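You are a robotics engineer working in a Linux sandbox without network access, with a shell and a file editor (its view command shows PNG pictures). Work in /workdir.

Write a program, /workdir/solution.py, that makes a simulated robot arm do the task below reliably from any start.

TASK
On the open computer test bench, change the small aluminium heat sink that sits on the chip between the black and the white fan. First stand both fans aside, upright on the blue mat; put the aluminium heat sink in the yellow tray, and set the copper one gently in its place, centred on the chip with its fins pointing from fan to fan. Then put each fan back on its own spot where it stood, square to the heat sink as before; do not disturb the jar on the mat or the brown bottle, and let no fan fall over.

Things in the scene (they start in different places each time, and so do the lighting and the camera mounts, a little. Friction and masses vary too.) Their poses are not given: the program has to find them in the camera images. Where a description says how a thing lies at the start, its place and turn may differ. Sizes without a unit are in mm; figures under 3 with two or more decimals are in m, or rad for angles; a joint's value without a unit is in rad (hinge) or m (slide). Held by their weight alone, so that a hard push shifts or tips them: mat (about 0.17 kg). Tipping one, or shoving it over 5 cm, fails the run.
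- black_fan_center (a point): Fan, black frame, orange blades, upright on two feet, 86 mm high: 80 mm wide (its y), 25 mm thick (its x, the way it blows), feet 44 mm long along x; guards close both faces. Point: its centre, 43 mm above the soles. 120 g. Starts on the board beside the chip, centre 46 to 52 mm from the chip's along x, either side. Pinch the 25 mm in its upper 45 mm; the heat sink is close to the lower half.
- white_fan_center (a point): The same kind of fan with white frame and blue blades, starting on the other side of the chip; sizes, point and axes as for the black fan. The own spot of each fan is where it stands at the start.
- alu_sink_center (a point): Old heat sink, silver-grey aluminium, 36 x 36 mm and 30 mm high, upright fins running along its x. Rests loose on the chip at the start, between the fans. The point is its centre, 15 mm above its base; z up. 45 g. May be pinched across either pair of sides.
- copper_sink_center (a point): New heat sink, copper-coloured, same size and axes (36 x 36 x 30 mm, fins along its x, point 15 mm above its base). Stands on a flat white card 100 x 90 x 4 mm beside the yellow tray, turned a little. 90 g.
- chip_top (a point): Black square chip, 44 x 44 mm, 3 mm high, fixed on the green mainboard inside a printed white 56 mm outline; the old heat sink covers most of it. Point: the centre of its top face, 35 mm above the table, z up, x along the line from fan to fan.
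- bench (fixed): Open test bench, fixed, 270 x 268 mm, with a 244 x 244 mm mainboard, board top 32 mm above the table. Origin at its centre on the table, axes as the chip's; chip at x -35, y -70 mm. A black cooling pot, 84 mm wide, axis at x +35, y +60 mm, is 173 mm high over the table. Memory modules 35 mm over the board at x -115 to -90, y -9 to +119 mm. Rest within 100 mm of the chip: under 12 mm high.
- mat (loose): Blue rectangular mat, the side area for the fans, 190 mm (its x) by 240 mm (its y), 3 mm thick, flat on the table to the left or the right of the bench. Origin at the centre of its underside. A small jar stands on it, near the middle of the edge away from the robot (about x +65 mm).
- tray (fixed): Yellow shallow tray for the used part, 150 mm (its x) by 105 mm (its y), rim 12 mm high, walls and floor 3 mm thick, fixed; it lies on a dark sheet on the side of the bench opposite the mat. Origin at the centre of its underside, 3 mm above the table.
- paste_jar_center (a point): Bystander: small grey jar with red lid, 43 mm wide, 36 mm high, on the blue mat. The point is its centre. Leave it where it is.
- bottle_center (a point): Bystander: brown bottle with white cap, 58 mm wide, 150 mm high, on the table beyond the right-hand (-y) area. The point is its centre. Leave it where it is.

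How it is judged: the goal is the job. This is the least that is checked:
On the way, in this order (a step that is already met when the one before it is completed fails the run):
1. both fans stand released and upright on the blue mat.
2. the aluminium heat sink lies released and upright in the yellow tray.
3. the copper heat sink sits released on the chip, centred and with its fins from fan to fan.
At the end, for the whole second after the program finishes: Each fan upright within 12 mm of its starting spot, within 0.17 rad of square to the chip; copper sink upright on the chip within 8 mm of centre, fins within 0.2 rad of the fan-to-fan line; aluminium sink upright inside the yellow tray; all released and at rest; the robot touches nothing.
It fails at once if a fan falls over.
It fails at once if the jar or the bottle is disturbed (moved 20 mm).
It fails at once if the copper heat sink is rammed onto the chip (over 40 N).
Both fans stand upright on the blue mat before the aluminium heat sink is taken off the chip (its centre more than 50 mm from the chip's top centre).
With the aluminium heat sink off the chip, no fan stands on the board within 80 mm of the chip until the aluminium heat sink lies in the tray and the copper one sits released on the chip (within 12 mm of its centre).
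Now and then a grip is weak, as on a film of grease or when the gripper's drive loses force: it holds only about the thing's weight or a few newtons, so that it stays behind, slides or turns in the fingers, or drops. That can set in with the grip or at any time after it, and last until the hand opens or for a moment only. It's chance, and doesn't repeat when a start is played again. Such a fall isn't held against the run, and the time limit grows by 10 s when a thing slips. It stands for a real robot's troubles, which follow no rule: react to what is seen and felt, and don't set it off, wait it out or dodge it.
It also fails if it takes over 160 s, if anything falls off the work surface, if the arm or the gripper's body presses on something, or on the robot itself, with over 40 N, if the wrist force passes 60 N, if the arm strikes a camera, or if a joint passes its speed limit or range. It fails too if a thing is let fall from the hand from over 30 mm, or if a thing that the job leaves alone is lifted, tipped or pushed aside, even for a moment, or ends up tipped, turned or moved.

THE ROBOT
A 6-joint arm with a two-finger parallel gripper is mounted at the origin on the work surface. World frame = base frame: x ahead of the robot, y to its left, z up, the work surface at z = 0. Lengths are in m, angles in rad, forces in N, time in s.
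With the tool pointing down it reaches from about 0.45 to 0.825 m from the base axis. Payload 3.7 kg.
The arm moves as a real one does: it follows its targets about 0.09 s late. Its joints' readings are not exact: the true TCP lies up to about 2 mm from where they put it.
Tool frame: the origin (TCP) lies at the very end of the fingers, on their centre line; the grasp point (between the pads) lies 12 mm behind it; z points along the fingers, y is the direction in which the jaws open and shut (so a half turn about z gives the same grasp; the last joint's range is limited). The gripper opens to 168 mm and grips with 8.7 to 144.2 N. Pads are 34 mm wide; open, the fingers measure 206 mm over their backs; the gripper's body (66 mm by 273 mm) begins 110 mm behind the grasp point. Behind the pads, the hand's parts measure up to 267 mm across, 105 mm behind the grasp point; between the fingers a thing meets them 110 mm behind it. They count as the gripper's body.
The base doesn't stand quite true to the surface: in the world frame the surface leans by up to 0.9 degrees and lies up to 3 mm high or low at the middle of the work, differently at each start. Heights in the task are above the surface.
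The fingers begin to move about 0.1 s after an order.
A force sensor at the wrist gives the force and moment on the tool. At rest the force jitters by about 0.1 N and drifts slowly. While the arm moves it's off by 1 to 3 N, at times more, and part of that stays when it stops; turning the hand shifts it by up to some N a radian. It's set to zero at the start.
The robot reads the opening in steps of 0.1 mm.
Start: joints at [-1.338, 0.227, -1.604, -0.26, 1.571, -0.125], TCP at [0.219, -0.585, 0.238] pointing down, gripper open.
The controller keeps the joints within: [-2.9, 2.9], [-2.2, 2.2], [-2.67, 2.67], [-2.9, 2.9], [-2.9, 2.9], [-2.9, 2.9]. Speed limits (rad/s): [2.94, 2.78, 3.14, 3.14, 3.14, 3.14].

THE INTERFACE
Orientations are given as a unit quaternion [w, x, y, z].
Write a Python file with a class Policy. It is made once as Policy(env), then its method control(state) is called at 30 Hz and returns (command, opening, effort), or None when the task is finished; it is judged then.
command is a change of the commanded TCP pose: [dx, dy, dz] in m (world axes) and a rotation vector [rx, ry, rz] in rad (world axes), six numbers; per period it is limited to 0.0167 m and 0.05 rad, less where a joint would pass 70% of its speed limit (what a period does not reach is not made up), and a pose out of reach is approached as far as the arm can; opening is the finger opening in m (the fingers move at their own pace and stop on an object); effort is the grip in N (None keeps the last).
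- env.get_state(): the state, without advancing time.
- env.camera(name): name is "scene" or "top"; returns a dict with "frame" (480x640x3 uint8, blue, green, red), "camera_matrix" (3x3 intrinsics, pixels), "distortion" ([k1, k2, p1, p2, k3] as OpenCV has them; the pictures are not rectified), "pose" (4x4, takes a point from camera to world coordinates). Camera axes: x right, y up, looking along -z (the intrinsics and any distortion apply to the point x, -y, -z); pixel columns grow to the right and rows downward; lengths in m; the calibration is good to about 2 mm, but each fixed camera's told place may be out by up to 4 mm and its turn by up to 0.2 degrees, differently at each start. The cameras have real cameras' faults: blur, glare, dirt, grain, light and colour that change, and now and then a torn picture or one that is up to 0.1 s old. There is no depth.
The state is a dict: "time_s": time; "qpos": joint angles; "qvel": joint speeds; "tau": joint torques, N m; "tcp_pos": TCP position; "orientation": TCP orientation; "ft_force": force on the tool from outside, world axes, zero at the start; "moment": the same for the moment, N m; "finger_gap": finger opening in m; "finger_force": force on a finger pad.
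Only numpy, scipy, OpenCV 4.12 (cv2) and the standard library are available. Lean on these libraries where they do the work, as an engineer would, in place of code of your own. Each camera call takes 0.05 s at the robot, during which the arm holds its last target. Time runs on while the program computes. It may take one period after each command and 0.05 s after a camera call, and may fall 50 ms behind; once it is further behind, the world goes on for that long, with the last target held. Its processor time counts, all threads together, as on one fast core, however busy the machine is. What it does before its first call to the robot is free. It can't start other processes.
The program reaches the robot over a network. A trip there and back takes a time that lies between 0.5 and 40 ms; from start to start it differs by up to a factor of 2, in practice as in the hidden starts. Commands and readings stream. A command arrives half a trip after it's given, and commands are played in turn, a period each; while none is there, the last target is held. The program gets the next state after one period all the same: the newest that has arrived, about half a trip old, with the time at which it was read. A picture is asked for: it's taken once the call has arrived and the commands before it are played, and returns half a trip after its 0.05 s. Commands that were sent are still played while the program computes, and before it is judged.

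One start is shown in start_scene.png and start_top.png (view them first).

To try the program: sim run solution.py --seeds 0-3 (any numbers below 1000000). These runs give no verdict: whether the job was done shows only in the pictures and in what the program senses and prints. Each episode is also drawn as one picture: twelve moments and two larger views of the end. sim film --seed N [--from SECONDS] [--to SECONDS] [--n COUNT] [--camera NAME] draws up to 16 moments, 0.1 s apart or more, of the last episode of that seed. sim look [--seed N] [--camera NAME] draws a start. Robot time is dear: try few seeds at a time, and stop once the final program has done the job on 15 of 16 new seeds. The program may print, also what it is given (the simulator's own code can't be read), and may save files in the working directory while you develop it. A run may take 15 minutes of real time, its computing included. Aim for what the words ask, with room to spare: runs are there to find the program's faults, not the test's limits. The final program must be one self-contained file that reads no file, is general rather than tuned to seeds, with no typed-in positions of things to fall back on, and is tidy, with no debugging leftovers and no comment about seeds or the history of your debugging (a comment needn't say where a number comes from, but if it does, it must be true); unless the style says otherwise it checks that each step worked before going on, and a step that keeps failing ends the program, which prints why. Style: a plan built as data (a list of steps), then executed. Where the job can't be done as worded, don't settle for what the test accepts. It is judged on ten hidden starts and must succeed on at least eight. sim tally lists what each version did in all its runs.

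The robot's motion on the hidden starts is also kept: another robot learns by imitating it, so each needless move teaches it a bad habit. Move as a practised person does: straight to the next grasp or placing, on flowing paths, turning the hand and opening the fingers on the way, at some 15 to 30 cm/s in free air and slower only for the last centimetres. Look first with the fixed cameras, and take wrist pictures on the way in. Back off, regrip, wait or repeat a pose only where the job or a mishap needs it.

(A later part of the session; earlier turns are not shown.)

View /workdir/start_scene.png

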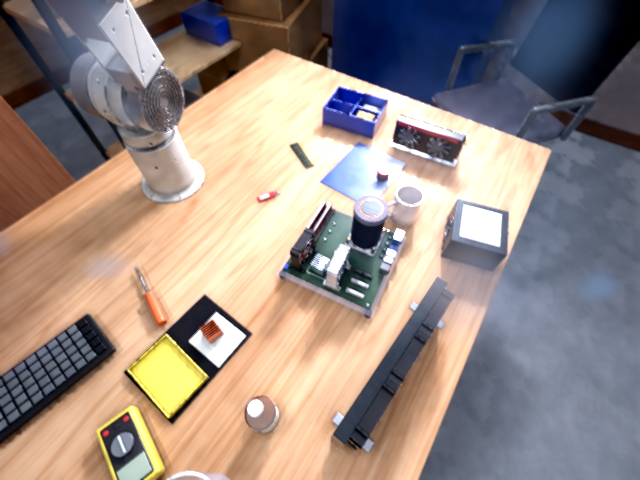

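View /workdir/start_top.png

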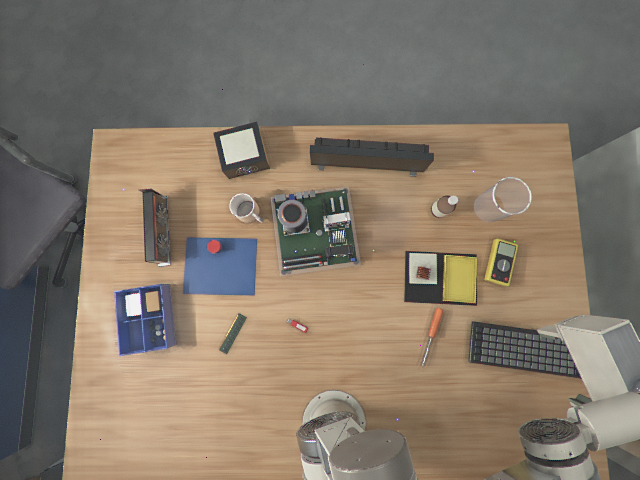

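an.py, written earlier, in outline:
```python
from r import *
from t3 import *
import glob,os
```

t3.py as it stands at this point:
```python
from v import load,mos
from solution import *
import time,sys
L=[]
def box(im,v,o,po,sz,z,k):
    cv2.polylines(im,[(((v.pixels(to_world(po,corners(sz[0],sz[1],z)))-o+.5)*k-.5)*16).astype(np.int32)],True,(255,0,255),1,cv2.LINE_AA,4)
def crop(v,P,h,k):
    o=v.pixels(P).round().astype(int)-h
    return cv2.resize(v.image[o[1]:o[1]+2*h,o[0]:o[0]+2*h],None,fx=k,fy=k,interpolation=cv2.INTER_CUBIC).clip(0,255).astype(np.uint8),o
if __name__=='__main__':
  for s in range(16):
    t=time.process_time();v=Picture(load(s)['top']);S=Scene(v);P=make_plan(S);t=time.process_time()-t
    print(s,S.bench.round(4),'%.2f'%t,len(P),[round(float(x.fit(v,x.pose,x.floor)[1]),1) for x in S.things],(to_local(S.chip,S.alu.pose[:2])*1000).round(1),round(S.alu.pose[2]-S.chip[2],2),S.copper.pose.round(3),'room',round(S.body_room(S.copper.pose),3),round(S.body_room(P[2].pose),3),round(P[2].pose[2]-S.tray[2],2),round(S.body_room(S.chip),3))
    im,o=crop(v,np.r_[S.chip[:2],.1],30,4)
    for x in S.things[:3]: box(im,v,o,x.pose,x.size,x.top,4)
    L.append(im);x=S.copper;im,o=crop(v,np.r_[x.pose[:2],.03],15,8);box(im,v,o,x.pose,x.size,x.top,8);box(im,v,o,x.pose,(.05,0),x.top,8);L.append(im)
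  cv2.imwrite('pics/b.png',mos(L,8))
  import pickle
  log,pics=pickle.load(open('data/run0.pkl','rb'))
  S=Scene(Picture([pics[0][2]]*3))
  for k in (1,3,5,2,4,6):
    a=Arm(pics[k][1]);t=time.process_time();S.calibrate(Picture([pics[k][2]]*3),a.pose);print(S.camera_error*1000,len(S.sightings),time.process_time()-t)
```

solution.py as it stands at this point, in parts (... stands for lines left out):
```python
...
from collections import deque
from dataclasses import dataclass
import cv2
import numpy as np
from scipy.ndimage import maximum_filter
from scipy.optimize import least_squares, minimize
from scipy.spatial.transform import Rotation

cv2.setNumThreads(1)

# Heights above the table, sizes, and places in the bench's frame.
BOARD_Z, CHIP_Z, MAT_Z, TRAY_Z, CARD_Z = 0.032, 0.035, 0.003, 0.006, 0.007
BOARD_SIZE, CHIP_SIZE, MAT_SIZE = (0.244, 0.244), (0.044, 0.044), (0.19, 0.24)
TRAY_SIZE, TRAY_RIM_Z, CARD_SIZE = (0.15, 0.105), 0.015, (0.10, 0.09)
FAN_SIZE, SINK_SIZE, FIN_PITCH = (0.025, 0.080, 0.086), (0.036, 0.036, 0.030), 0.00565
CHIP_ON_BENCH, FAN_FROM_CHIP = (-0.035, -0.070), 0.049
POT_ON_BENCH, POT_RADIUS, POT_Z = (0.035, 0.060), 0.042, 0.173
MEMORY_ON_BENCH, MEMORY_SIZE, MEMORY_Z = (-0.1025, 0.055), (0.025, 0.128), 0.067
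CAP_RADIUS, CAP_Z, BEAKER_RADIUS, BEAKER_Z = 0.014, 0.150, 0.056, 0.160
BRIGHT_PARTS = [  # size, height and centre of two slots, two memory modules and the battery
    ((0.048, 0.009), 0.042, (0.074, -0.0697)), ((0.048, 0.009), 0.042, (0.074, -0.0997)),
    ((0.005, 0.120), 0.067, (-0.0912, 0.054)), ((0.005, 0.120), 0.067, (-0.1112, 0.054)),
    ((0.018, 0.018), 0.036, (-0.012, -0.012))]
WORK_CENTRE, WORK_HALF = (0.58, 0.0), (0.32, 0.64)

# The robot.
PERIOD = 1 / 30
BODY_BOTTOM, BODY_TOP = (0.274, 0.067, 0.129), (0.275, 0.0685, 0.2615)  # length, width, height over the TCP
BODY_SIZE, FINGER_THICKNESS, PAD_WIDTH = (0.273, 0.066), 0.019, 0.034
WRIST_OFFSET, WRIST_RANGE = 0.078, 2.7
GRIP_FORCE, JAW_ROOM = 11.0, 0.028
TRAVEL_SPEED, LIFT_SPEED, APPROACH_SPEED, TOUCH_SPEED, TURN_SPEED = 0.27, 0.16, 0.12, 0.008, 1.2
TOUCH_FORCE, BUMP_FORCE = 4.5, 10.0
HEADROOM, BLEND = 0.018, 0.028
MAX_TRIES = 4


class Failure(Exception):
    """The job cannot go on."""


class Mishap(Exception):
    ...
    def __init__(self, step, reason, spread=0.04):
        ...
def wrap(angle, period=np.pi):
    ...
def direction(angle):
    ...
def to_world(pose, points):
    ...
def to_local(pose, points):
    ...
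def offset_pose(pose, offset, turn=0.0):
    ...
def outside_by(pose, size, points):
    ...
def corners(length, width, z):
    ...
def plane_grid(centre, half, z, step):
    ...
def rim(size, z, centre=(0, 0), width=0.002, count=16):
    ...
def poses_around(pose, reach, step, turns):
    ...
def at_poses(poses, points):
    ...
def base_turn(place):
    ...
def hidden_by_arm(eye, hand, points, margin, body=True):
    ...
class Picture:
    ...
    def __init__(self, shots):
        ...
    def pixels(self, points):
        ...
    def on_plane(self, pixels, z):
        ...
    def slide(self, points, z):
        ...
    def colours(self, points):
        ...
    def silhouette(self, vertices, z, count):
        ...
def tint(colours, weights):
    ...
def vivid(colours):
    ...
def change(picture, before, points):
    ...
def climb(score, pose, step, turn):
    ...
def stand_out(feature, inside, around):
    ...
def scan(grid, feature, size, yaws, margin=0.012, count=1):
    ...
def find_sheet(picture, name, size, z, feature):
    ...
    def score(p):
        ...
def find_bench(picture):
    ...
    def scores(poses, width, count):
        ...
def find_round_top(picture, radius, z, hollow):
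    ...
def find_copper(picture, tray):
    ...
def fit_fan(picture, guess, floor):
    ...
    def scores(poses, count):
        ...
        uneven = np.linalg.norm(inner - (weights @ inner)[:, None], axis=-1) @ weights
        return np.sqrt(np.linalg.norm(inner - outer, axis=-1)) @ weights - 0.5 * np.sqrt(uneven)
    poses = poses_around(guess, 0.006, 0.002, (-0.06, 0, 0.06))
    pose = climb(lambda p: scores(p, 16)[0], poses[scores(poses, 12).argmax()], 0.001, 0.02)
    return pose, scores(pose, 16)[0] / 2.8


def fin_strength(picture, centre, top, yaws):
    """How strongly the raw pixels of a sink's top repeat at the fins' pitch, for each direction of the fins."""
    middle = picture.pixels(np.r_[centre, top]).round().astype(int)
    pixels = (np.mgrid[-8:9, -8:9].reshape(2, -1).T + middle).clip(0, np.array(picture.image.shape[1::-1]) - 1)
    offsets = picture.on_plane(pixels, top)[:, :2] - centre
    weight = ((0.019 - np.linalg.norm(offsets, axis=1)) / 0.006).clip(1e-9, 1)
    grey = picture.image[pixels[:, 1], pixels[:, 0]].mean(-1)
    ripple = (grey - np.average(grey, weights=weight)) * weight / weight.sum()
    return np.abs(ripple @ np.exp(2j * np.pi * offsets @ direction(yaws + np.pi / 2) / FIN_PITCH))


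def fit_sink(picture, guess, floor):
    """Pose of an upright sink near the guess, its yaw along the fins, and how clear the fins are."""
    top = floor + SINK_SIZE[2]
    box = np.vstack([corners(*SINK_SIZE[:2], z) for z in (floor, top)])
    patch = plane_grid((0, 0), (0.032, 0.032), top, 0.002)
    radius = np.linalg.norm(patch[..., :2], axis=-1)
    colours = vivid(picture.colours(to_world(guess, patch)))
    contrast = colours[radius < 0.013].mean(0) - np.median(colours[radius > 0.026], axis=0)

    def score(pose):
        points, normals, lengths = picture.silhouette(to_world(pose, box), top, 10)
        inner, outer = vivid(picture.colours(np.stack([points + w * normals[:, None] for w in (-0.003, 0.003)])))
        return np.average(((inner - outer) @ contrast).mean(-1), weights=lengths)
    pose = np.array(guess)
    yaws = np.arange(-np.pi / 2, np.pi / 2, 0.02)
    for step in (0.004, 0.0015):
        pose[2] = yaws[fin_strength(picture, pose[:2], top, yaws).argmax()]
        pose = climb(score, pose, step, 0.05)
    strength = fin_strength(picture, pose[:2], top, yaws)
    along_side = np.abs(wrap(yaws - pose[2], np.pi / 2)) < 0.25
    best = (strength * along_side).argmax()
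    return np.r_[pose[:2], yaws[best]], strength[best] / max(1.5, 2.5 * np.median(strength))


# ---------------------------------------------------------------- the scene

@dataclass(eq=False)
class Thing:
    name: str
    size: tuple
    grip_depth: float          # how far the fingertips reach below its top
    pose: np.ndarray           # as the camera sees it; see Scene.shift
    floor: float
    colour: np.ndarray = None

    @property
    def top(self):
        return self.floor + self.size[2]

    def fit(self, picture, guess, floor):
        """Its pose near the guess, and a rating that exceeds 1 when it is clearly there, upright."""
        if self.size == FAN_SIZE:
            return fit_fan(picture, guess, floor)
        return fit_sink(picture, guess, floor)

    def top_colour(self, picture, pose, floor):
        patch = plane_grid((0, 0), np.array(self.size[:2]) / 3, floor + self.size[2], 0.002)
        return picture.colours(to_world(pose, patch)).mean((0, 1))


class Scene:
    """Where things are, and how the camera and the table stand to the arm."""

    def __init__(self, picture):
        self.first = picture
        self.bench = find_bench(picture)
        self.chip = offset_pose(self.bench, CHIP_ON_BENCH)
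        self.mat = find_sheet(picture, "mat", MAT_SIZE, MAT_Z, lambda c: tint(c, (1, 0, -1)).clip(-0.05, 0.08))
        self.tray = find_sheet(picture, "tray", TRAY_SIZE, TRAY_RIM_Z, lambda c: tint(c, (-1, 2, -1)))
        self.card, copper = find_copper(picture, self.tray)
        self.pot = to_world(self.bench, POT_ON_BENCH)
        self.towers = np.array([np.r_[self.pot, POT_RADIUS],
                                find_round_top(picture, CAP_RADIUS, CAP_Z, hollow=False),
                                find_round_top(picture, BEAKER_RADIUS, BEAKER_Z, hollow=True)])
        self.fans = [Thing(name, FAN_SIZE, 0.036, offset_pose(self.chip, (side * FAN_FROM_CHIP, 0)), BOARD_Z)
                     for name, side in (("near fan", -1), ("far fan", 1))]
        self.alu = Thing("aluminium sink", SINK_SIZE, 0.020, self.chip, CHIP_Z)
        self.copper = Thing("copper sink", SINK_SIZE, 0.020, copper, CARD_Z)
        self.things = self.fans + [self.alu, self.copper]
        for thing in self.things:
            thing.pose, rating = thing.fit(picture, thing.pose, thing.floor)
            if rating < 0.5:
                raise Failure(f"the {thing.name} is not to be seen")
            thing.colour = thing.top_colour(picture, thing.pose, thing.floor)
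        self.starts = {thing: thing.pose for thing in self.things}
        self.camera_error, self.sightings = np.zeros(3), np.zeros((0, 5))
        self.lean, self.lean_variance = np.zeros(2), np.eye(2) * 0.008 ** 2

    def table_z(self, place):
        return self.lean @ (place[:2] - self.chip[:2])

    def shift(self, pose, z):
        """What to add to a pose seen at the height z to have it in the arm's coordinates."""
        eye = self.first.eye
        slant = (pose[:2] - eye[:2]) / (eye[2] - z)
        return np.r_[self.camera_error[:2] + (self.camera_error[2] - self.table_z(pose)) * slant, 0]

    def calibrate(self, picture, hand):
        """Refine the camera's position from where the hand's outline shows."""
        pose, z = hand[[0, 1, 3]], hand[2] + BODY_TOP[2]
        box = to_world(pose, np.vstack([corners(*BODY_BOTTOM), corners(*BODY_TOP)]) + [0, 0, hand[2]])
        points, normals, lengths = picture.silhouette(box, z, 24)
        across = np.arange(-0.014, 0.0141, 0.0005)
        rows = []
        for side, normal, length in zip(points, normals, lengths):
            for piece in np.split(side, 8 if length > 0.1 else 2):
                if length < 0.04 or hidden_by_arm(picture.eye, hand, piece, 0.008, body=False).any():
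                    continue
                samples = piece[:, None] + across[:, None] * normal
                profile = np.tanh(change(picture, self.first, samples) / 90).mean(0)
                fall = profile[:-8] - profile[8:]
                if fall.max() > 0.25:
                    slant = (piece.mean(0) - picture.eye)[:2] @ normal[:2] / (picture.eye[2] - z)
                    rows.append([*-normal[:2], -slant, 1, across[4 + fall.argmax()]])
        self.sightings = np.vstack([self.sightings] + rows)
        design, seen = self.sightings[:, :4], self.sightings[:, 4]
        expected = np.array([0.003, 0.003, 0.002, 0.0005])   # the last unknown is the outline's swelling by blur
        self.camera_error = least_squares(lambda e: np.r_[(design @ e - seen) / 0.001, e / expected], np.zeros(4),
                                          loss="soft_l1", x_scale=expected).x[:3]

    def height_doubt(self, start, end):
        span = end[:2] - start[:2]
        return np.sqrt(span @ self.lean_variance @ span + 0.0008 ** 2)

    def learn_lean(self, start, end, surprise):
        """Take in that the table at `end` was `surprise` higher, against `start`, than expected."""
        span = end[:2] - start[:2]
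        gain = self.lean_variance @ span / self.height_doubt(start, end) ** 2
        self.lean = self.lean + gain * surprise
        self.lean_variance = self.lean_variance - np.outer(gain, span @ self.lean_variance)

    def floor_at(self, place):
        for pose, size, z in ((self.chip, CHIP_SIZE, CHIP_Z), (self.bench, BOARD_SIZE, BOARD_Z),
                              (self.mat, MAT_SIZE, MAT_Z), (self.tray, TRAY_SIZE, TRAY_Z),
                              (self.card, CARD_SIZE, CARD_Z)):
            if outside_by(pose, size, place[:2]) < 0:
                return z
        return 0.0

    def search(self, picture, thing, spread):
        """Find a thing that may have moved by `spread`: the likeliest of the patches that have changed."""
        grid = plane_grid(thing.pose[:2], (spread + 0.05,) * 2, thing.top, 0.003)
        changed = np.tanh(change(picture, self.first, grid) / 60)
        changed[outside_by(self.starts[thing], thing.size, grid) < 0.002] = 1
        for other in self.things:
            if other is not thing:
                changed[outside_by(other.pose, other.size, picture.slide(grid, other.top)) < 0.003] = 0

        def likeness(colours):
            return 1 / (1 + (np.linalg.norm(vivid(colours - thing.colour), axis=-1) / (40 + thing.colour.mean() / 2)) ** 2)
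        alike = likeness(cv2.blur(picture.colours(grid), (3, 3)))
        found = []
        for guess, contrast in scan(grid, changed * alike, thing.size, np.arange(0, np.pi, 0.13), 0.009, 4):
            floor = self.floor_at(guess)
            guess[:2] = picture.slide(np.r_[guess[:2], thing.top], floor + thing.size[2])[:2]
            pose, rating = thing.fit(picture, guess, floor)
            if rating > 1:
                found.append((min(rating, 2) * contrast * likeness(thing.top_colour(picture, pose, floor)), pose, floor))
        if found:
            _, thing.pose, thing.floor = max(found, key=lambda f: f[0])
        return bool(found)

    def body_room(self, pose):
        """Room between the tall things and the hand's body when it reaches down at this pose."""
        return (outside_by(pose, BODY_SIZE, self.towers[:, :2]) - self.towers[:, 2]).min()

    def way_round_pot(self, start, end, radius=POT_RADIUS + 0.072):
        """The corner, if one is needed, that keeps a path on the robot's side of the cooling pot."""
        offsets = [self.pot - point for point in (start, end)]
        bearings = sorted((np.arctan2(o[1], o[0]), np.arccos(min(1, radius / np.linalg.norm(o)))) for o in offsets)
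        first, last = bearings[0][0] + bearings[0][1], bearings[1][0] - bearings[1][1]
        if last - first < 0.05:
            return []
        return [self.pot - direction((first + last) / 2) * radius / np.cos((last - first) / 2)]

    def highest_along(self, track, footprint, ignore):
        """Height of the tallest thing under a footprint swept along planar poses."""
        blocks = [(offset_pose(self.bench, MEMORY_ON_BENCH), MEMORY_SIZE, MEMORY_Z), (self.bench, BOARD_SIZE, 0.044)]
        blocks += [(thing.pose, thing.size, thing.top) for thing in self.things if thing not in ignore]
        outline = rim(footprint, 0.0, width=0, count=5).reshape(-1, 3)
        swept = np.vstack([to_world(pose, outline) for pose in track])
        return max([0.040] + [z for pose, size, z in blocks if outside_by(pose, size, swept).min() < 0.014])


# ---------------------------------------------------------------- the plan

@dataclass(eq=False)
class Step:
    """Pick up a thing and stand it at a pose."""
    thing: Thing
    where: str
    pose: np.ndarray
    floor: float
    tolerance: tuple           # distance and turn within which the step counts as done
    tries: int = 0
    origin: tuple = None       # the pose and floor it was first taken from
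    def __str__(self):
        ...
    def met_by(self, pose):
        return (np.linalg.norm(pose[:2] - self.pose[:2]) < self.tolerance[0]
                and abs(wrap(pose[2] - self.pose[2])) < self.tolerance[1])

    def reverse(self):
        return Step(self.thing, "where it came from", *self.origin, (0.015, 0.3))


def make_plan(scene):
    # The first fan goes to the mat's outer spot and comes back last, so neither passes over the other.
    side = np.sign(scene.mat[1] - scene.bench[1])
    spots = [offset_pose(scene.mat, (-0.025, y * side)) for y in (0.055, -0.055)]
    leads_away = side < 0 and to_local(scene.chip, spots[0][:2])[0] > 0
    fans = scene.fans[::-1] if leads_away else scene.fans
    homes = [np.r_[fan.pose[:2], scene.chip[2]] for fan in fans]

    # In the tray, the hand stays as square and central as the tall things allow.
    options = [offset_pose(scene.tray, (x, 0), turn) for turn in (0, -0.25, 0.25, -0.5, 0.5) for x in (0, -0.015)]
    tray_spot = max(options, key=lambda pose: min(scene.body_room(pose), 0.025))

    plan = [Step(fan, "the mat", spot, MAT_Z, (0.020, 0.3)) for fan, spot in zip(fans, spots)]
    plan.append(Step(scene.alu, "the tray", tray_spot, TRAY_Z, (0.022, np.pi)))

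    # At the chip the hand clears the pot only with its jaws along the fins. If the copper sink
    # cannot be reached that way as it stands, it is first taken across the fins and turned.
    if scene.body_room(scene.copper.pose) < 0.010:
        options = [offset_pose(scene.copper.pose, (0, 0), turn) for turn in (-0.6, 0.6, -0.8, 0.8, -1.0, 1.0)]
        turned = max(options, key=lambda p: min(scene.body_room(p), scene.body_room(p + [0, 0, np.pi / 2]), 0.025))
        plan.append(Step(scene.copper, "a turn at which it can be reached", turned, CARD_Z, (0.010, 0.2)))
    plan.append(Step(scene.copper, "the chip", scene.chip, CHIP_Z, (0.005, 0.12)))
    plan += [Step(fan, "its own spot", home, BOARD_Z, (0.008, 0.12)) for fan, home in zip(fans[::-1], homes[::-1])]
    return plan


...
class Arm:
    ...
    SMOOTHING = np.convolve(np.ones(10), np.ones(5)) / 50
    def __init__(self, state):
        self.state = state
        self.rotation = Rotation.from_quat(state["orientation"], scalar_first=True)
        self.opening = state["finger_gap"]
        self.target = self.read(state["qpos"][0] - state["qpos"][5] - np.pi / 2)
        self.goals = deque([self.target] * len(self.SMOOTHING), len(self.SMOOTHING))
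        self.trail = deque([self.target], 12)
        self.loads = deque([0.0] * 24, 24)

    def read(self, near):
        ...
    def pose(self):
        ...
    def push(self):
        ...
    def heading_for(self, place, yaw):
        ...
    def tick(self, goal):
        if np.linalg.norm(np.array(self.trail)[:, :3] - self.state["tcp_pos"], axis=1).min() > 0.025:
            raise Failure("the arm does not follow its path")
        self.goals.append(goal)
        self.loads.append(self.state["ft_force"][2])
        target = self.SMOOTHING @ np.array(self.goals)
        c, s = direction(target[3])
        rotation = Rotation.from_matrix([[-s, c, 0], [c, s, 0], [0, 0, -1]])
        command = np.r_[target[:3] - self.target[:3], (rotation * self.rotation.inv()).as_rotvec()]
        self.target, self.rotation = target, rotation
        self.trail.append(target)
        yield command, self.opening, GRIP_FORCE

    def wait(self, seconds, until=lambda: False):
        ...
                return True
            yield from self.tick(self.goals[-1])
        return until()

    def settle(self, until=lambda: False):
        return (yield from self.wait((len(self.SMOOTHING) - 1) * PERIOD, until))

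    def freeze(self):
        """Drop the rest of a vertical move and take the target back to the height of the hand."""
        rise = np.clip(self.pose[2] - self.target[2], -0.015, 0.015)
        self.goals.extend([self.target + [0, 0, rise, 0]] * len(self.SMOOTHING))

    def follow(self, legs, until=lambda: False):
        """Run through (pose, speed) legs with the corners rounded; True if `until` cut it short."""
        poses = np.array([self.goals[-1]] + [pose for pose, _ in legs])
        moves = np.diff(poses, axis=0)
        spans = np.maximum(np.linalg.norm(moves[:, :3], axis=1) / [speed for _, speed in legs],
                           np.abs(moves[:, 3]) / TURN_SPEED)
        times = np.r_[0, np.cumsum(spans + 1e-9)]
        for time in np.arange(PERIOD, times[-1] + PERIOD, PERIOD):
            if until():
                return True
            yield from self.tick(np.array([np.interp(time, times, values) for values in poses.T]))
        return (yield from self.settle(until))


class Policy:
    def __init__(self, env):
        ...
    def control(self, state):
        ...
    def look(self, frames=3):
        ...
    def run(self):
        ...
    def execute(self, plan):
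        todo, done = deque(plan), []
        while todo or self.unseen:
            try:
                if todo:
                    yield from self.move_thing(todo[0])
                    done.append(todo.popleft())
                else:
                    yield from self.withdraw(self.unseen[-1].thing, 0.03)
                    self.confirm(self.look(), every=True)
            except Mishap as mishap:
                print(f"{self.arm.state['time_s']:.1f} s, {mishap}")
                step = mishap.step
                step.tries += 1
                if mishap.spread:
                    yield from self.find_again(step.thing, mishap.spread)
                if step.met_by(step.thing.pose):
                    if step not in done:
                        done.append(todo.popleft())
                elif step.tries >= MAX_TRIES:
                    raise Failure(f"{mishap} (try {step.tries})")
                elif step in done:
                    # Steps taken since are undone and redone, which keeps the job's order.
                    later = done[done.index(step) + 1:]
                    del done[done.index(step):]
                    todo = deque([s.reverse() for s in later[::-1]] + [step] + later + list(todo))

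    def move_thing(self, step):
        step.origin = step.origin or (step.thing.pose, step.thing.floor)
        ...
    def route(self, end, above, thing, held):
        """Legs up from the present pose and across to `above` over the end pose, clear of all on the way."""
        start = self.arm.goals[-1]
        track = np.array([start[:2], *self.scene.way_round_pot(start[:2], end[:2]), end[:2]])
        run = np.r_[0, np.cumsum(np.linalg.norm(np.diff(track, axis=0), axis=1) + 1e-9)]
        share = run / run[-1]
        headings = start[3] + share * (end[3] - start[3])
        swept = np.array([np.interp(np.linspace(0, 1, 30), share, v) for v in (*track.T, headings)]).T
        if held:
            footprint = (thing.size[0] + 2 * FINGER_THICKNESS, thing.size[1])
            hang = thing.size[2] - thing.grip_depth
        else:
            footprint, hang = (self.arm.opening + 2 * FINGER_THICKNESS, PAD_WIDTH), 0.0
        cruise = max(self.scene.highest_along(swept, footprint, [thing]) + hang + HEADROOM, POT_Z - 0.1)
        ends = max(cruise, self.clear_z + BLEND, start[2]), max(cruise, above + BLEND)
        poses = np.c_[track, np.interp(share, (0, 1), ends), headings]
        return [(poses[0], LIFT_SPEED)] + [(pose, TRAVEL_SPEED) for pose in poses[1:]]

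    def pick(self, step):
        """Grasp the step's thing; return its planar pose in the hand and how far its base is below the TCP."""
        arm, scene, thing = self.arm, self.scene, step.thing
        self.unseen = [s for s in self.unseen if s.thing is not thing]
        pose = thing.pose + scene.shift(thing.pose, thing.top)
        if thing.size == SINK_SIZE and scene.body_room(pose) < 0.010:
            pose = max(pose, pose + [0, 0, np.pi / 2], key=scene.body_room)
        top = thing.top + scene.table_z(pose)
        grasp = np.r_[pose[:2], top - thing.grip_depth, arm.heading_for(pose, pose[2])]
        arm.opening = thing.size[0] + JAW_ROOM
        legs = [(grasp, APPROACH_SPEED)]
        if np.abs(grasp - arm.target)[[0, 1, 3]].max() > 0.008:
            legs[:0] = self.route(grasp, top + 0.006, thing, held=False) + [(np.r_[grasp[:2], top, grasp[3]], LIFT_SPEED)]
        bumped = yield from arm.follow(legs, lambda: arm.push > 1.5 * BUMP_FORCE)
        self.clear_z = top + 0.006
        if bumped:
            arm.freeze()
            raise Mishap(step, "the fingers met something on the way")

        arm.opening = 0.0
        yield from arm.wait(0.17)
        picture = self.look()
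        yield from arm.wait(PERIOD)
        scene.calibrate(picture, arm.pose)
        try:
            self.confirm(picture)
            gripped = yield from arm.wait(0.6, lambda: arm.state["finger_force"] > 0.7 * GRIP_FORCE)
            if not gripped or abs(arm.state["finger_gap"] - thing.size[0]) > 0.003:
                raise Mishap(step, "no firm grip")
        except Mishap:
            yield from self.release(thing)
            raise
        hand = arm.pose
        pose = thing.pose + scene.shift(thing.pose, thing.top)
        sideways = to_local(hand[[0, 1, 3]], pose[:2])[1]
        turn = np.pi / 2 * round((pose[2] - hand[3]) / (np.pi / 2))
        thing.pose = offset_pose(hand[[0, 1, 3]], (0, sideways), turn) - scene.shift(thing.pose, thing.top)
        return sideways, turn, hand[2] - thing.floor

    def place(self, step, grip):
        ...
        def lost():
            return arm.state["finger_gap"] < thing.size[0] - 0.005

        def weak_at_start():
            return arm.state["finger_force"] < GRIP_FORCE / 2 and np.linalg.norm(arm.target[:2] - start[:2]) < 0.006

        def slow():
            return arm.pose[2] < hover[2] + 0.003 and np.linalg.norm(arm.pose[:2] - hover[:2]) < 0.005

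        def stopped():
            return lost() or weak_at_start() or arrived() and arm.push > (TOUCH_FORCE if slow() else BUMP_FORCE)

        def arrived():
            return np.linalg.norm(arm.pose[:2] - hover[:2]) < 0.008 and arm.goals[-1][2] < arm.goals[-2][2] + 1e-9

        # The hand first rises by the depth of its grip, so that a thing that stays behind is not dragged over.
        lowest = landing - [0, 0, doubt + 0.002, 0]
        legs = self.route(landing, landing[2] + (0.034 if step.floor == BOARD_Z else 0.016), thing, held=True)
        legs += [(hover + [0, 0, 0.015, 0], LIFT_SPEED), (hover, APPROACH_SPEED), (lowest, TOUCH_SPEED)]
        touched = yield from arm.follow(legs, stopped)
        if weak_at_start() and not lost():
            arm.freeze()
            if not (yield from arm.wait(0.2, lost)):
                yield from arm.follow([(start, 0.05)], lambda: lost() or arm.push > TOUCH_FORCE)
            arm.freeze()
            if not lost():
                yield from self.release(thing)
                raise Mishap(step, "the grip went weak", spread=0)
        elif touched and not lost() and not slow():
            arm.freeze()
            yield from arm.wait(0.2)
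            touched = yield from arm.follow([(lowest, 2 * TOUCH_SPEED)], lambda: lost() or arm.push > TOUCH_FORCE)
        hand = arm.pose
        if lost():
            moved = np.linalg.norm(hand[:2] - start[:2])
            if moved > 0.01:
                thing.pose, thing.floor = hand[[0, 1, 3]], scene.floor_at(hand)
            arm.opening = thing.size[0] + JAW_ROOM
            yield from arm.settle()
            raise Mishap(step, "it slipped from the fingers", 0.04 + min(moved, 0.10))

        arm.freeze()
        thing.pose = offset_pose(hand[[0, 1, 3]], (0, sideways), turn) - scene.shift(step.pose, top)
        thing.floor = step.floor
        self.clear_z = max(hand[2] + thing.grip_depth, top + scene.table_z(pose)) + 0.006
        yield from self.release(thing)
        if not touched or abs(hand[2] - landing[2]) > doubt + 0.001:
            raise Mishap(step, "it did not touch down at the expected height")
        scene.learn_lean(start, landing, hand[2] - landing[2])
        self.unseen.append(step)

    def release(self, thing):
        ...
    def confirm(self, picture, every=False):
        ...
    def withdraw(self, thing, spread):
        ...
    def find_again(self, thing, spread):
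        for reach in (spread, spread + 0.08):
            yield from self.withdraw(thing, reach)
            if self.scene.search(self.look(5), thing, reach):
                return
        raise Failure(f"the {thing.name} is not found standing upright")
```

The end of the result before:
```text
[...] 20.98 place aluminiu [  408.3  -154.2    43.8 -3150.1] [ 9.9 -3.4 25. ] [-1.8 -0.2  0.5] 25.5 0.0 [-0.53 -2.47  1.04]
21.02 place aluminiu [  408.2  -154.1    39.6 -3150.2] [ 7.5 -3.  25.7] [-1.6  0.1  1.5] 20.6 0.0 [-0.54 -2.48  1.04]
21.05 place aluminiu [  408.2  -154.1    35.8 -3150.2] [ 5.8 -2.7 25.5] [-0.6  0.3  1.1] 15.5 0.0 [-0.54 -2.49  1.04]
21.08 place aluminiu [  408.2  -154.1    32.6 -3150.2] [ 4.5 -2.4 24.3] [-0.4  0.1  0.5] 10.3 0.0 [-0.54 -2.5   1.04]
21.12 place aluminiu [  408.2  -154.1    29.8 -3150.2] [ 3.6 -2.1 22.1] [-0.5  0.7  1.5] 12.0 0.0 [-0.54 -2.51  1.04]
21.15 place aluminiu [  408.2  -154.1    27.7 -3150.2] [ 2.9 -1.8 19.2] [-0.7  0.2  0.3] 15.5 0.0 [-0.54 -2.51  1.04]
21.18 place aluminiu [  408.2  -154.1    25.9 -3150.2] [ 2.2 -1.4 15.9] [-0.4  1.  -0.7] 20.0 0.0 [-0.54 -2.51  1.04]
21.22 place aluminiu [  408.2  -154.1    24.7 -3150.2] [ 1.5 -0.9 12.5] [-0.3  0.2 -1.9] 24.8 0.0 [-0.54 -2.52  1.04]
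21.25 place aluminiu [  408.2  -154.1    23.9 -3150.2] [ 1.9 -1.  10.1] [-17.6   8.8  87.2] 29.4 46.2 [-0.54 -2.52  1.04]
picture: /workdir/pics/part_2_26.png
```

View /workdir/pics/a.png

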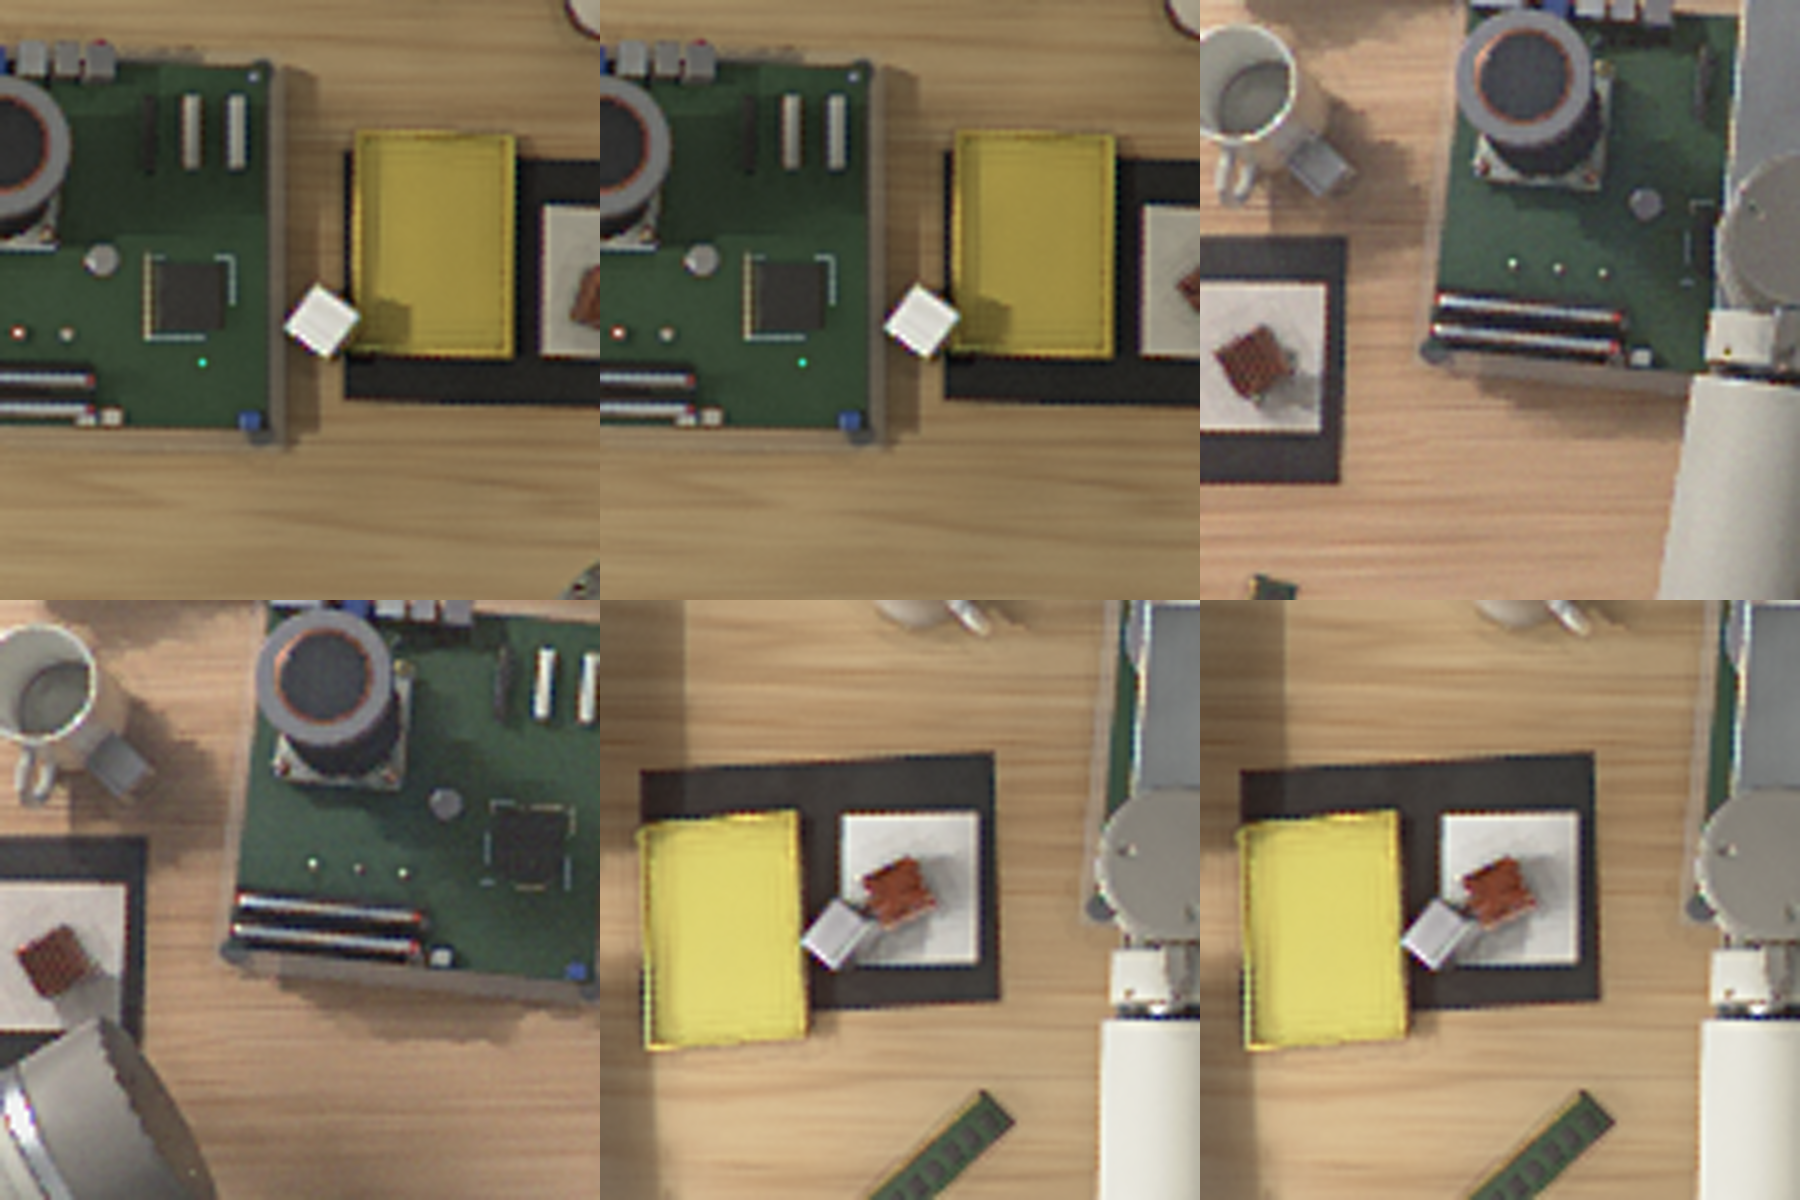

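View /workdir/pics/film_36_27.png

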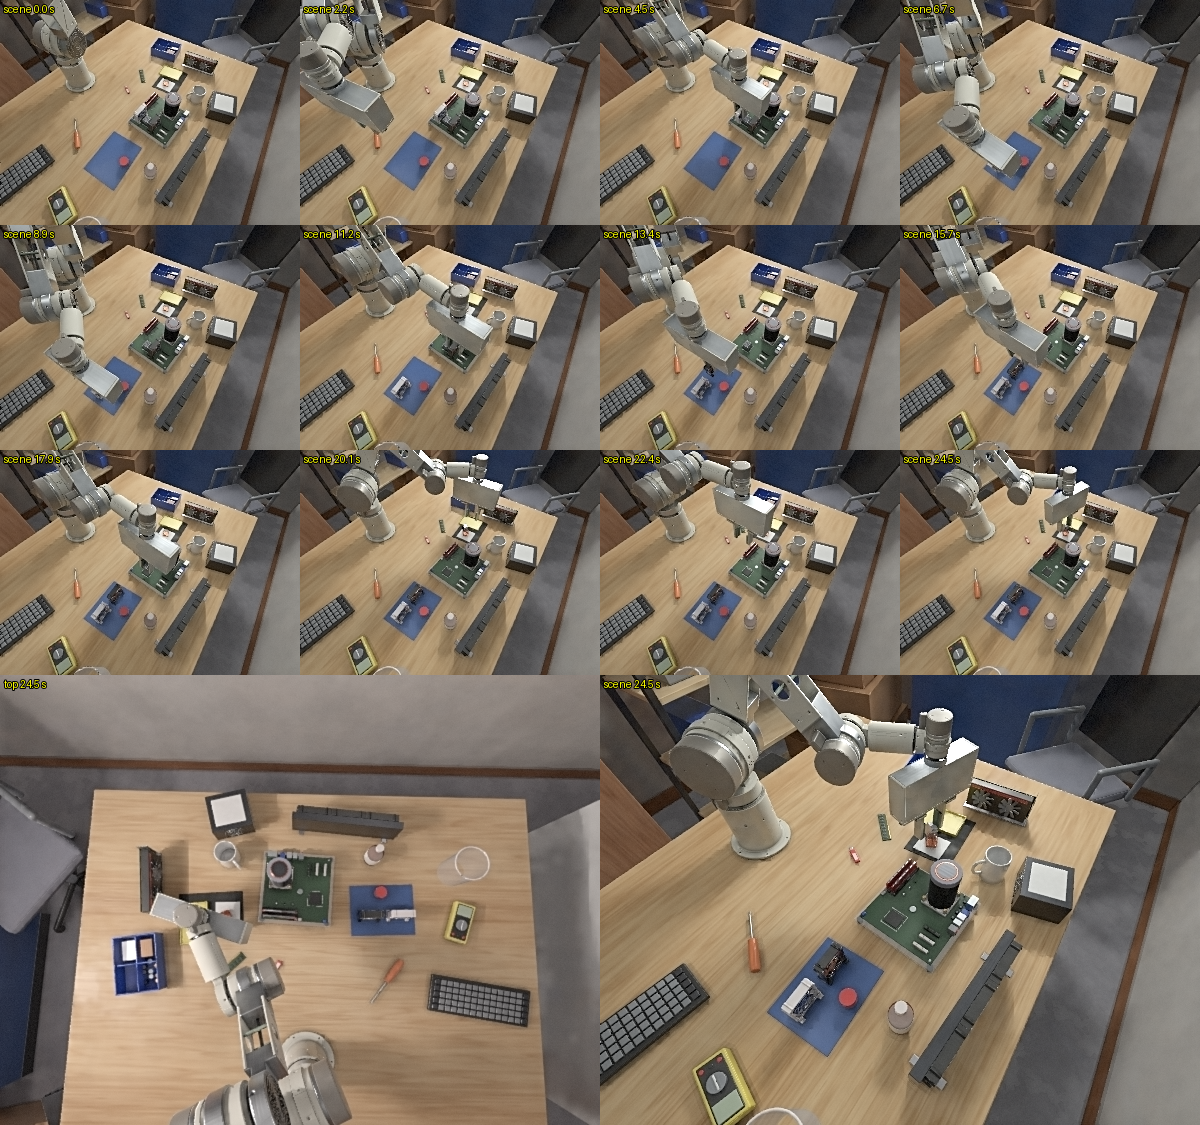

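```bash
cd /workdir; mkdir -p drops; mv runs/* drops/; cp old/* runs/; cat > fin.py <<'E'
from an import *
pos=[];neg=[];rng=np.random.default_rng(0)
for s in range(16):
    v=Picture(load(s)['top'][:3]);S=Scene(v);pos+=[(v,t.pose,t.floor,t.name) for t in(S.alu,S.copper)]
for n in sorted(glob.glob('runs/*')):
    log,pics=rd(os.path.basename(n)[:-4]);v0=Picture(pics[0][2]);S=Scene(v0);v=Picture(pics[-1][2]);h=Arm(pics[-1][1]).pose
    pos+=[(v0,t.pose,t.floor,t.name) for t in(S.alu,S.copper)]
    p=make_plan(S)[2].pose
    for q,fl,nm in((S.chip,CHIP_Z,'cu chip'),(p,TRAY_Z,'al tray')):
        if not hidden_by_arm(v.eye,h,np.r_[q[:2],.04],.02).any(): pos.append((v,fit_sink(v,q,fl)[0],fl,nm))
    for k in range(150):
        q=np.r_[rng.uniform(.35,.75),rng.uniform(-.5,.5),0]
        q=fit_sink(v,q,0.)[0]
        if min(np.linalg.norm(q[:2]-x[:2]) for x in(S.chip,p))>.04: neg.append((v,q,0.,''))
def feats(picture,pose,floor,nm):
    top=floor+.03;centre=pose[:2]
    middle=picture.pixels(np.r_[centre,top]).round().astype(int)
    pixels=(np.mgrid[-8:9,-8:9].reshape(2,-1).T+middle).clip(0,[639,479])
    o=to_local(pose,picture.on_plane(pixels,top))[:,:2];grey=picture.image[pixels[:,1],pixels[:,0]].mean(-1)
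    def amp(c,half):
        w=np.prod(((half-abs(o-c))/.004).clip(1e-9,1),1);w/=w.sum()
        return ((grey-w@grey)*w)@np.exp(2j*np.pi*o[:,1]/FIN_PITCH)
    t=amp(0,.018);u=np.conj(t)/abs(t)
    b=[(amp(np.array([0,y]),np.array([.018,.008]))*u).real for y in(-.01,0,.01)]
    h=[(amp(np.array([0,y]),np.array([.018,.010]))*u).real for y in(-.008,.008)]
    q=[(amp(np.array([x,y]),.010)*u).real for y in(-.008,.008) for x in(-.008,.008)]
    return abs(t),min(b),min(h),min(q)
P=np.array([feats(*x) for x in pos]);N=np.array([feats(*x) for x in neg])
print(len(P),len(N));print(np.sort(P,0)[:8].T);print(np.sort(N,0)[-12:].T);print([(pos[i][3],P[i]) for i in P[:,1].argsort()[:4]])
E
python3 fin.py
```

```text
71 1619
[[2.64 3.2  3.59 4.44 4.95 5.04 5.37 5.8 ]
 [0.91 1.71 1.76 2.96 3.05 3.1  3.65 3.97]
 [1.74 2.36 2.5  3.15 4.02 4.1  4.5  4.66]
 [0.69 1.62 1.64 2.19 2.22 2.52 2.84 2.86]]
[[ 7.32  7.4   7.47  7.57  7.58  8.03  8.34  8.81  8.81 10.23 11.17 12.18]
 [ 2.16  2.2   2.21  2.4   2.75  2.76  2.82  2.84  2.85  2.9   3.23  4.96]
 [ 3.76  4.05  4.23  4.35  4.39  4.42  4.62  4.87  5.05  5.35  5.63  7.33]
 [ 2.13  2.15  2.19  2.19  2.22  2.29  2.42  2.6   2.62  3.16  3.16  3.46]]
[('cu chip', array([3.2 , 0.91, 1.74, 0.69])), ('copper sink', array([2.64, 1.71, 2.5 , 2.22])), ('aluminium sink', array([3.59, 1.76, 2.36, 1.64])), ('aluminium sink', array([7.08, 2.96, 4.5 , 3.68]))]
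```

```bash
cd /workdir; python3 - <<'E'
s=open('solution.py').read()
def R(a,b):
    global s
    assert s.count(a)==1,(a,s.count(a)); s=s.replace(a,b)
def B(a,b,new):
    global s
    i=s.index(a);j=s.index(b,i);s=s[:i]+new+s[j:]
B('def fin_strength','def fit_sink','''def fin_ripple(picture, centre, top, yaws, radius=0.019):
    """Complex amplitude with which raw pixels on a sink's top repeat at the fins' pitch, for each fin direction."""
    middle = picture.pixels(np.r_[centre, top]).round().astype(int)
    pixels = (np.mgrid[-8:9, -8:9].reshape(2, -1).T + middle).clip(0, np.array(picture.image.shape[1::-1]) - 1)
    places = picture.on_plane(pixels, top)[:, :2]
    weight = ((radius - np.linalg.norm(places - centre, axis=1)) / 0.006).clip(1e-9, 1)
    grey = picture.image[pixels[:, 1], pixels[:, 0]].mean(-1)
    ripple = (grey - np.average(grey, weights=weight)) * weight / weight.sum()
    return ripple @ np.exp(2j * np.pi * places @ direction(yaws + np.pi / 2) / FIN_PITCH)


''')
B('        pose[2] = yaws[fin_strength','# ---------------------------------------------------------------- the scene','''        pose[2] = yaws[np.abs(fin_ripple(picture, pose[:2], top, yaws)).argmax()]
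        pose = climb(score, pose, step, 0.05)
    ripple = fin_ripple(picture, pose[:2], top, yaws)
    best = (np.abs(ripple) * (np.abs(wrap(yaws - pose[2], np.pi / 2)) < 0.25)).argmax()
    pose[2] = yaws[best]
    # Fins ripple in step on both halves of the top; a plain edge does not.
    halves = [fin_ripple(picture, to_world(pose, (0, y)), top, pose[2], 0.012) for y in (-0.007, 0.007)]
    return pose, np.min(np.real(halves * np.exp(-1j * np.angle(ripple[best])))) / 1.3


''')
R('''    colour: np.ndarray = None
''','''    colour: np.ndarray = None
    strayed: bool = False      # it got where it is by mishap
''')
R('''    def top_colour(self, picture, pose, floor):
        patch = plane_grid((0, 0), np.array(self.size[:2]) / 3, floor + self.size[2], 0.002)
        return picture.colours(to_world(pose, patch)).mean((0, 1))
''','''    def top_patch(self, pose, floor):
        return to_world(pose, plane_grid((0, 0), np.array(self.size[:2]) / 3, floor + self.size[2], 0.002))

    def likeness(self, colours):
        """From 0 to 1, how near colours are to that of its top: in hue mostly, for metal glints."""
        a, b = (np.log(c + 20) for c in (colours, self.colour))
        return 1 / (1 + (np.linalg.norm(vivid(a - b), axis=-1) / 1.2) ** 2)
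''')
R('thing.colour = thing.top_colour(picture, thing.pose, thing.floor)','thing.colour = picture.colours(thing.top_patch(thing.pose, thing.floor)).mean((0, 1))')
R('if rating < 0.5:','if rating < 0.3:')
B('    def search(','    def body_room','''    def search(self, picture, hand, thing, spread):
        """Find a thing that may have moved by `spread`: the likeliest of the patches that have changed."""
        def evidence(points):
            changed = np.tanh(change(picture, self.first, points) / 50)
            changed[outside_by(self.starts[thing], thing.size, points) < 0.002] = 1
            for other in self.things:
                if other is not thing:
                    changed[outside_by(other.pose, other.size, picture.slide(points, other.top)) < 0.003] = 0
            changed[hidden_by_arm(picture.eye, hand, points, 0).reshape(changed.shape)] = 0
            return changed * thing.likeness(cv2.blur(picture.colours(points), (3, 3)))
        grid = plane_grid(thing.pose[:2], (spread + 0.05,) * 2, thing.top, 0.003)
        found = []
        for guess, _ in scan(grid, evidence(grid), thing.size, np.arange(0, np.pi, 0.13), 0.009, 5):
            floor = self.floor_at(guess)
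            guess[:2] = picture.slide(np.r_[guess[:2], thing.top], floor + thing.size[2])[:2]
            pose, rating = thing.fit(picture, guess, floor)
            support = evidence(thing.top_patch(pose, floor)).mean()
            if rating > 1 and support > 0.3:
                found.append((min(rating, 3) * support, pose, floor))
        if found:
            _, thing.pose, thing.floor = max(found, key=lambda f: f[0])
            thing.strayed = True
        return bool(found)

''')
B('    def highest_along','# ---------------------------------------------------------------- the plan','''    def highest_under(self, track, footprint, thing, margin):
        """Height of the tallest thing, other than `thing`, under a footprint swept along planar poses."""
        blocks = [(offset_pose(self.bench, MEMORY_ON_BENCH), MEMORY_SIZE, MEMORY_Z),
                  (self.bench, BENCH_SIZE, BOARD_PARTS_Z), (self.tray, TRAY_SIZE, TRAY_RIM_Z)]
        blocks += [(other.pose, other.size, other.top) for other in self.things if other is not thing]
        swept = at_poses(track, rim(footprint, 0.0, width=0, count=6))
        return max([0.0] + [z for pose, size, z in blocks if outside_by(pose, size, swept).min() < margin])

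    def grasp(self, thing, turn):
        """The fingertips' height for a grasp at this turn to the thing's x, or None if there is no room."""
        pose = thing.pose + [0, 0, turn]
        fingers = (thing.size[0] + JAW_ROOM + 2 * FINGER_THICKNESS, PAD_WIDTH)
        z = max(thing.top - thing.grip_depth, self.highest_under(pose, fingers, thing, 0.003) + 0.002)
        body_is_clear = z + BODY_Z > POT_Z + 0.01 or self.body_room(pose) > 0.010
        return z if body_is_clear and z < thing.top - 0.010 else None


''')
R('BOARD_SIZE, CHIP_SIZE, MAT_SIZE = (0.244, 0.244),','BENCH_SIZE, BOARD_PARTS_Z = (0.270, 0.268), 0.044\nBOARD_SIZE, CHIP_SIZE, MAT_SIZE = (0.244, 0.244),')
R('BODY_SIZE, FINGER_THICKNESS, PAD_WIDTH = (0.273, 0.066),','BODY_SIZE, BODY_Z, FINGER_THICKNESS, PAD_WIDTH = (0.273, 0.066), 0.122,')
R('max(self.scene.highest_along(swept, footprint, [thing]) + hang + HEADROOM, POT_Z - 0.1)','max(self.scene.highest_under(swept, footprint, thing, 0.014) + hang, JAR_Z + hang, POT_Z - BODY_Z) + HEADROOM')
R('CAP_RADIUS, CAP_Z, BEAKER_RADIUS, BEAKER_Z = 0.014, 0.150, 0.056, 0.160','CAP_RADIUS, CAP_Z, BEAKER_RADIUS, BEAKER_Z, JAR_Z = 0.014, 0.150, 0.056, 0.160, 0.039')
B("    # At the chip the hand clears",'    plan.append(Step(scene.copper, "the chip"','    plan += turn_copper(scene)\n')
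R('def make_plan(scene):','''def turn_copper(scene):
    """The step, if one is needed, that stands the copper sink so that it can be taken along its fins.

    Only with the jaws along the fins does the hand clear the cooling pot at the chip.
    """
    if scene.grasp(scene.copper, 0.0) is not None:
        return []
    place = scene.starts[scene.copper]
    options = [np.r_[place[:2], scene.copper.pose[2] + turn] for turn in (-0.6, 0.6, -0.8, 0.8, -1, 1, -0.3, 0.3, 0)]
    turned = max(options, key=lambda p: min(scene.body_room(p), scene.body_room(p + [0, 0, np.pi / 2]), 0.025))
    return [Step(scene.copper, "a turn at which it can be reached", turned, CARD_Z, (0.010, 0.2), turns=EITHER_WAY)]


def make_plan(scene):''')
R('''    tries: int = 0
''','''    turns: tuple = (0.0,)      # the jaws' turns to the thing's x that may be used
    tries: int = 0
''')
R('(0.022, np.pi)))','(0.022, np.pi), turns=EITHER_WAY))')
R('MAX_TRIES = 4','EITHER_WAY = (0.0, np.pi / 2)\nMAX_TRIES = 4')
B('        pose = thing.pose + scene.shift(thing.pose, thing.top)\n        if thing.size','        bumped = ','''        options = [(turn, z) for turn in step.turns if (z := scene.grasp(thing, turn)) is not None]
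        if not options:
            raise Failure(f"{step}: the hand has no room to grasp it")
        turn, z = options[0]
        pose = thing.pose + scene.shift(thing.pose, thing.top)
        top = thing.top + scene.table_z(pose)
        grasp = np.r_[pose[:2], z + scene.table_z(pose), arm.heading_for(pose, pose[2] + turn)]
        arm.opening = thing.size[0] + JAW_ROOM
        legs = [(grasp, WARY_SPEED if thing.strayed else APPROACH_SPEED)]
        if np.abs(grasp - arm.target)[[0, 1, 3]].max() > 0.008:
            above = np.r_[grasp[:2], top + 0.006, grasp[3]]
            legs[:0] = self.route(grasp, above[2], thing, held=False) + [(above, LIFT_SPEED)]
''')
R('TRAVEL_SPEED, LIFT_SPEED, APPROACH_SPEED, TOUCH_SPEED, TURN_SPEED = 0.27, 0.16, 0.12, 0.008, 1.2','TRAVEL_SPEED, LIFT_SPEED, APPROACH_SPEED, WARY_SPEED, TOUCH_SPEED = 0.27, 0.16, 0.12, 0.025, 0.008\nTURN_SPEED = 1.2')
R('self.scene.search(self.look(5), thing, reach)','self.scene.search(self.look(5), self.arm.pose, thing, reach)')
R('        thing.floor = step.floor\n','        thing.floor, thing.strayed = step.floor, False\n')
R('''                    todo = deque([s.reverse() for s in later[::-1]] + [step] + later + list(todo))
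''','''                    todo = deque([s.reverse() for s in later[::-1]] + [step] + later + list(todo))
                if todo and todo[0].thing is self.scene.copper and todo[0].turns != EITHER_WAY:
                    todo.extendleft(turn_copper(self.scene))
''')
B('    def freeze(','    def follow','''    def freeze(self, coast=False):
        """Stop at the hand's present height; sideways motion stops too, or coasts out."""
        z = self.target[2] + np.clip(self.pose[2] - self.target[2], -0.015, 0.015)
        goals = list(self.goals) if coast else [self.target] * len(self.goals)
        self.goals.extend(np.r_[goal[:2], z, goal[3]] for goal in goals)

''')
R('''            arm.opening = thing.size[0] + JAW_ROOM
            yield from arm.settle()''','''            arm.opening, arm.effort = thing.size[0] + JAW_ROOM, GRIP_FORCE
            arm.freeze(coast=True)
            yield from arm.settle()''')
R('return arm.state["finger_gap"] < thing.size[0] - 0.005','return arm.state["finger_gap"] < thing.size[0] - 0.003')
R('abs(arm.state["finger_gap"] - thing.size[0]) > 0.003','abs(arm.state["finger_gap"] - thing.size[0]) > 0.0025')
R('self.opening = state["finger_gap"]','self.opening, self.effort = state["finger_gap"], GRIP_FORCE')
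R('self.opening, GRIP_FORCE\n','self.opening, self.effort\n')
R('''        def stopped():
''','''        def stopped():
            if slow():
                arm.effort = GRIP_FORCE
            elif arm.state["finger_force"] < 0.7 * GRIP_FORCE and not weak_at_start():
                arm.effort = 60
''')
open('solution.py','w').write(s)
E
cat > ts.py <<'E'
from an import *
import time
rng=np.random.default_rng(0);bad=0;tot=0;RT={}
for n in sorted(glob.glob('runs/*')):
    log,pics=rd(os.path.basename(n)[:-4]);S=Scene(Picture(pics[0][2]));P=make_plan(S)
    for k,steps in ((3,P[:2]),(-1,P[2:])):
        v=Picture(pics[k][2]);h=Arm(pics[k][1]).pose
        for s in steps: s.thing.pose,s.thing.floor=s.pose,s.floor
        for s in steps:
            t=s.thing
            if 'turn' in s.where or hidden_by_arm(v.eye,h,np.r_[s.pose[:2],t.top],.04).any():continue
            RT.setdefault(t.name[-4:],[]).append(round(float(t.fit(v,s.pose,s.floor)[1]),1))
            t.pose=s.pose+np.r_[rng.uniform(-.08,.08,2),1];t0=time.process_time();ok=S.search(v,h,t,.12);e=t.pose-s.pose;tot+=1
            if not ok or np.linalg.norm(e[:2])>.008 or abs(wrap(e[2]))>.1: print(n,s,ok,e[:2]*1000,wrap(e[2]))
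            t.pose,t.floor=s.pose,s.floor
print(tot,time.process_time()-t0,{k:sorted(v)[:8] for k,v in RT.items()})
for n,P in (('0.42535',(.58,-.19)),('0.43613',(.56,.15)),('0.41214',(.5,.3))):
    log,pics=rd('../drops/'+n);S=Scene(Picture(pics[0][2]))
    for s in make_plan(S)[:2]: s.thing.pose,s.thing.floor=s.pose,s.floor
    for _,st,sh in pics[4:]:
        if st['tcp_pos'][2]<.12: continue
        S.alu.pose=np.r_[P,0];print(n,S.search(Picture(sh),Arm(st).pose,S.alu,.2),S.alu.pose)
E
python3 ts.py; python3 t3.py | head -16 | cut -c1-90
```

```text
Traceback (most recent call last):
  File "/workdir/ts.py", line 5, in <module>
    log,pics=rd(os.path.basename(n)[:-4]);S=Scene(Picture(pics[0][2]));P=make_plan(S)
                                            ~~~~~^^^^^^^^^^^^^^^^^^^^^
  File "/workdir/solution.py", line 398, in __init__
    thing.pose, rating = thing.fit(picture, thing.pose, thing.floor)
                         ~~~~~~~~~^^^^^^^^^^^^^^^^^^^^^^^^^^^^^^^^^^
  File "/workdir/solution.py", line 367, in fit
    return fit_sink(picture, guess, floor)
  File "/workdir/solution.py", line 344, in fit_sink
    return pose, np.min(np.real(halves * np.exp(-1j * np.angle(ripple[best])))) / 1.3
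                                ~~~~~~~^~~~~~~~~~~~~~~~~~~~~~~~~~~~~~~~~~~~~~
TypeError: can't multiply sequence by non-int of type 'numpy.complex128'
Traceback (most recent call last):
  File "/workdir/t3.py", line 12, in <module>
    t=time.process_time();v=Picture(load(s)['top']);S=Scene(v);P=make_plan(S);t=time.process_time()-t
                                                      ~~~~~^^^
  File "/workdir/solution.py", line 398, in __init__
    thing.pose, rating = thing.fit(picture, thing.pose, thing.floor)
                         ~~~~~~~~~^^^^^^^^^^^^^^^^^^^^^^^^^^^^^^^^^^
  File "/workdir/solution.py", line 367, in fit
    return fit_sink(picture, guess, floor)
  File "/workdir/solution.py", line 344, in fit_sink
    return pose, np.min(np.real(halves * np.exp(-1j * np.angle(ripple[best])))) / 1.3
                                ~~~~~~~^~~~~~~~~~~~~~~~~~~~~~~~~~~~~~~~~~~~~~
TypeError: can't multiply sequence by non-int of type 'numpy.complex128'
```

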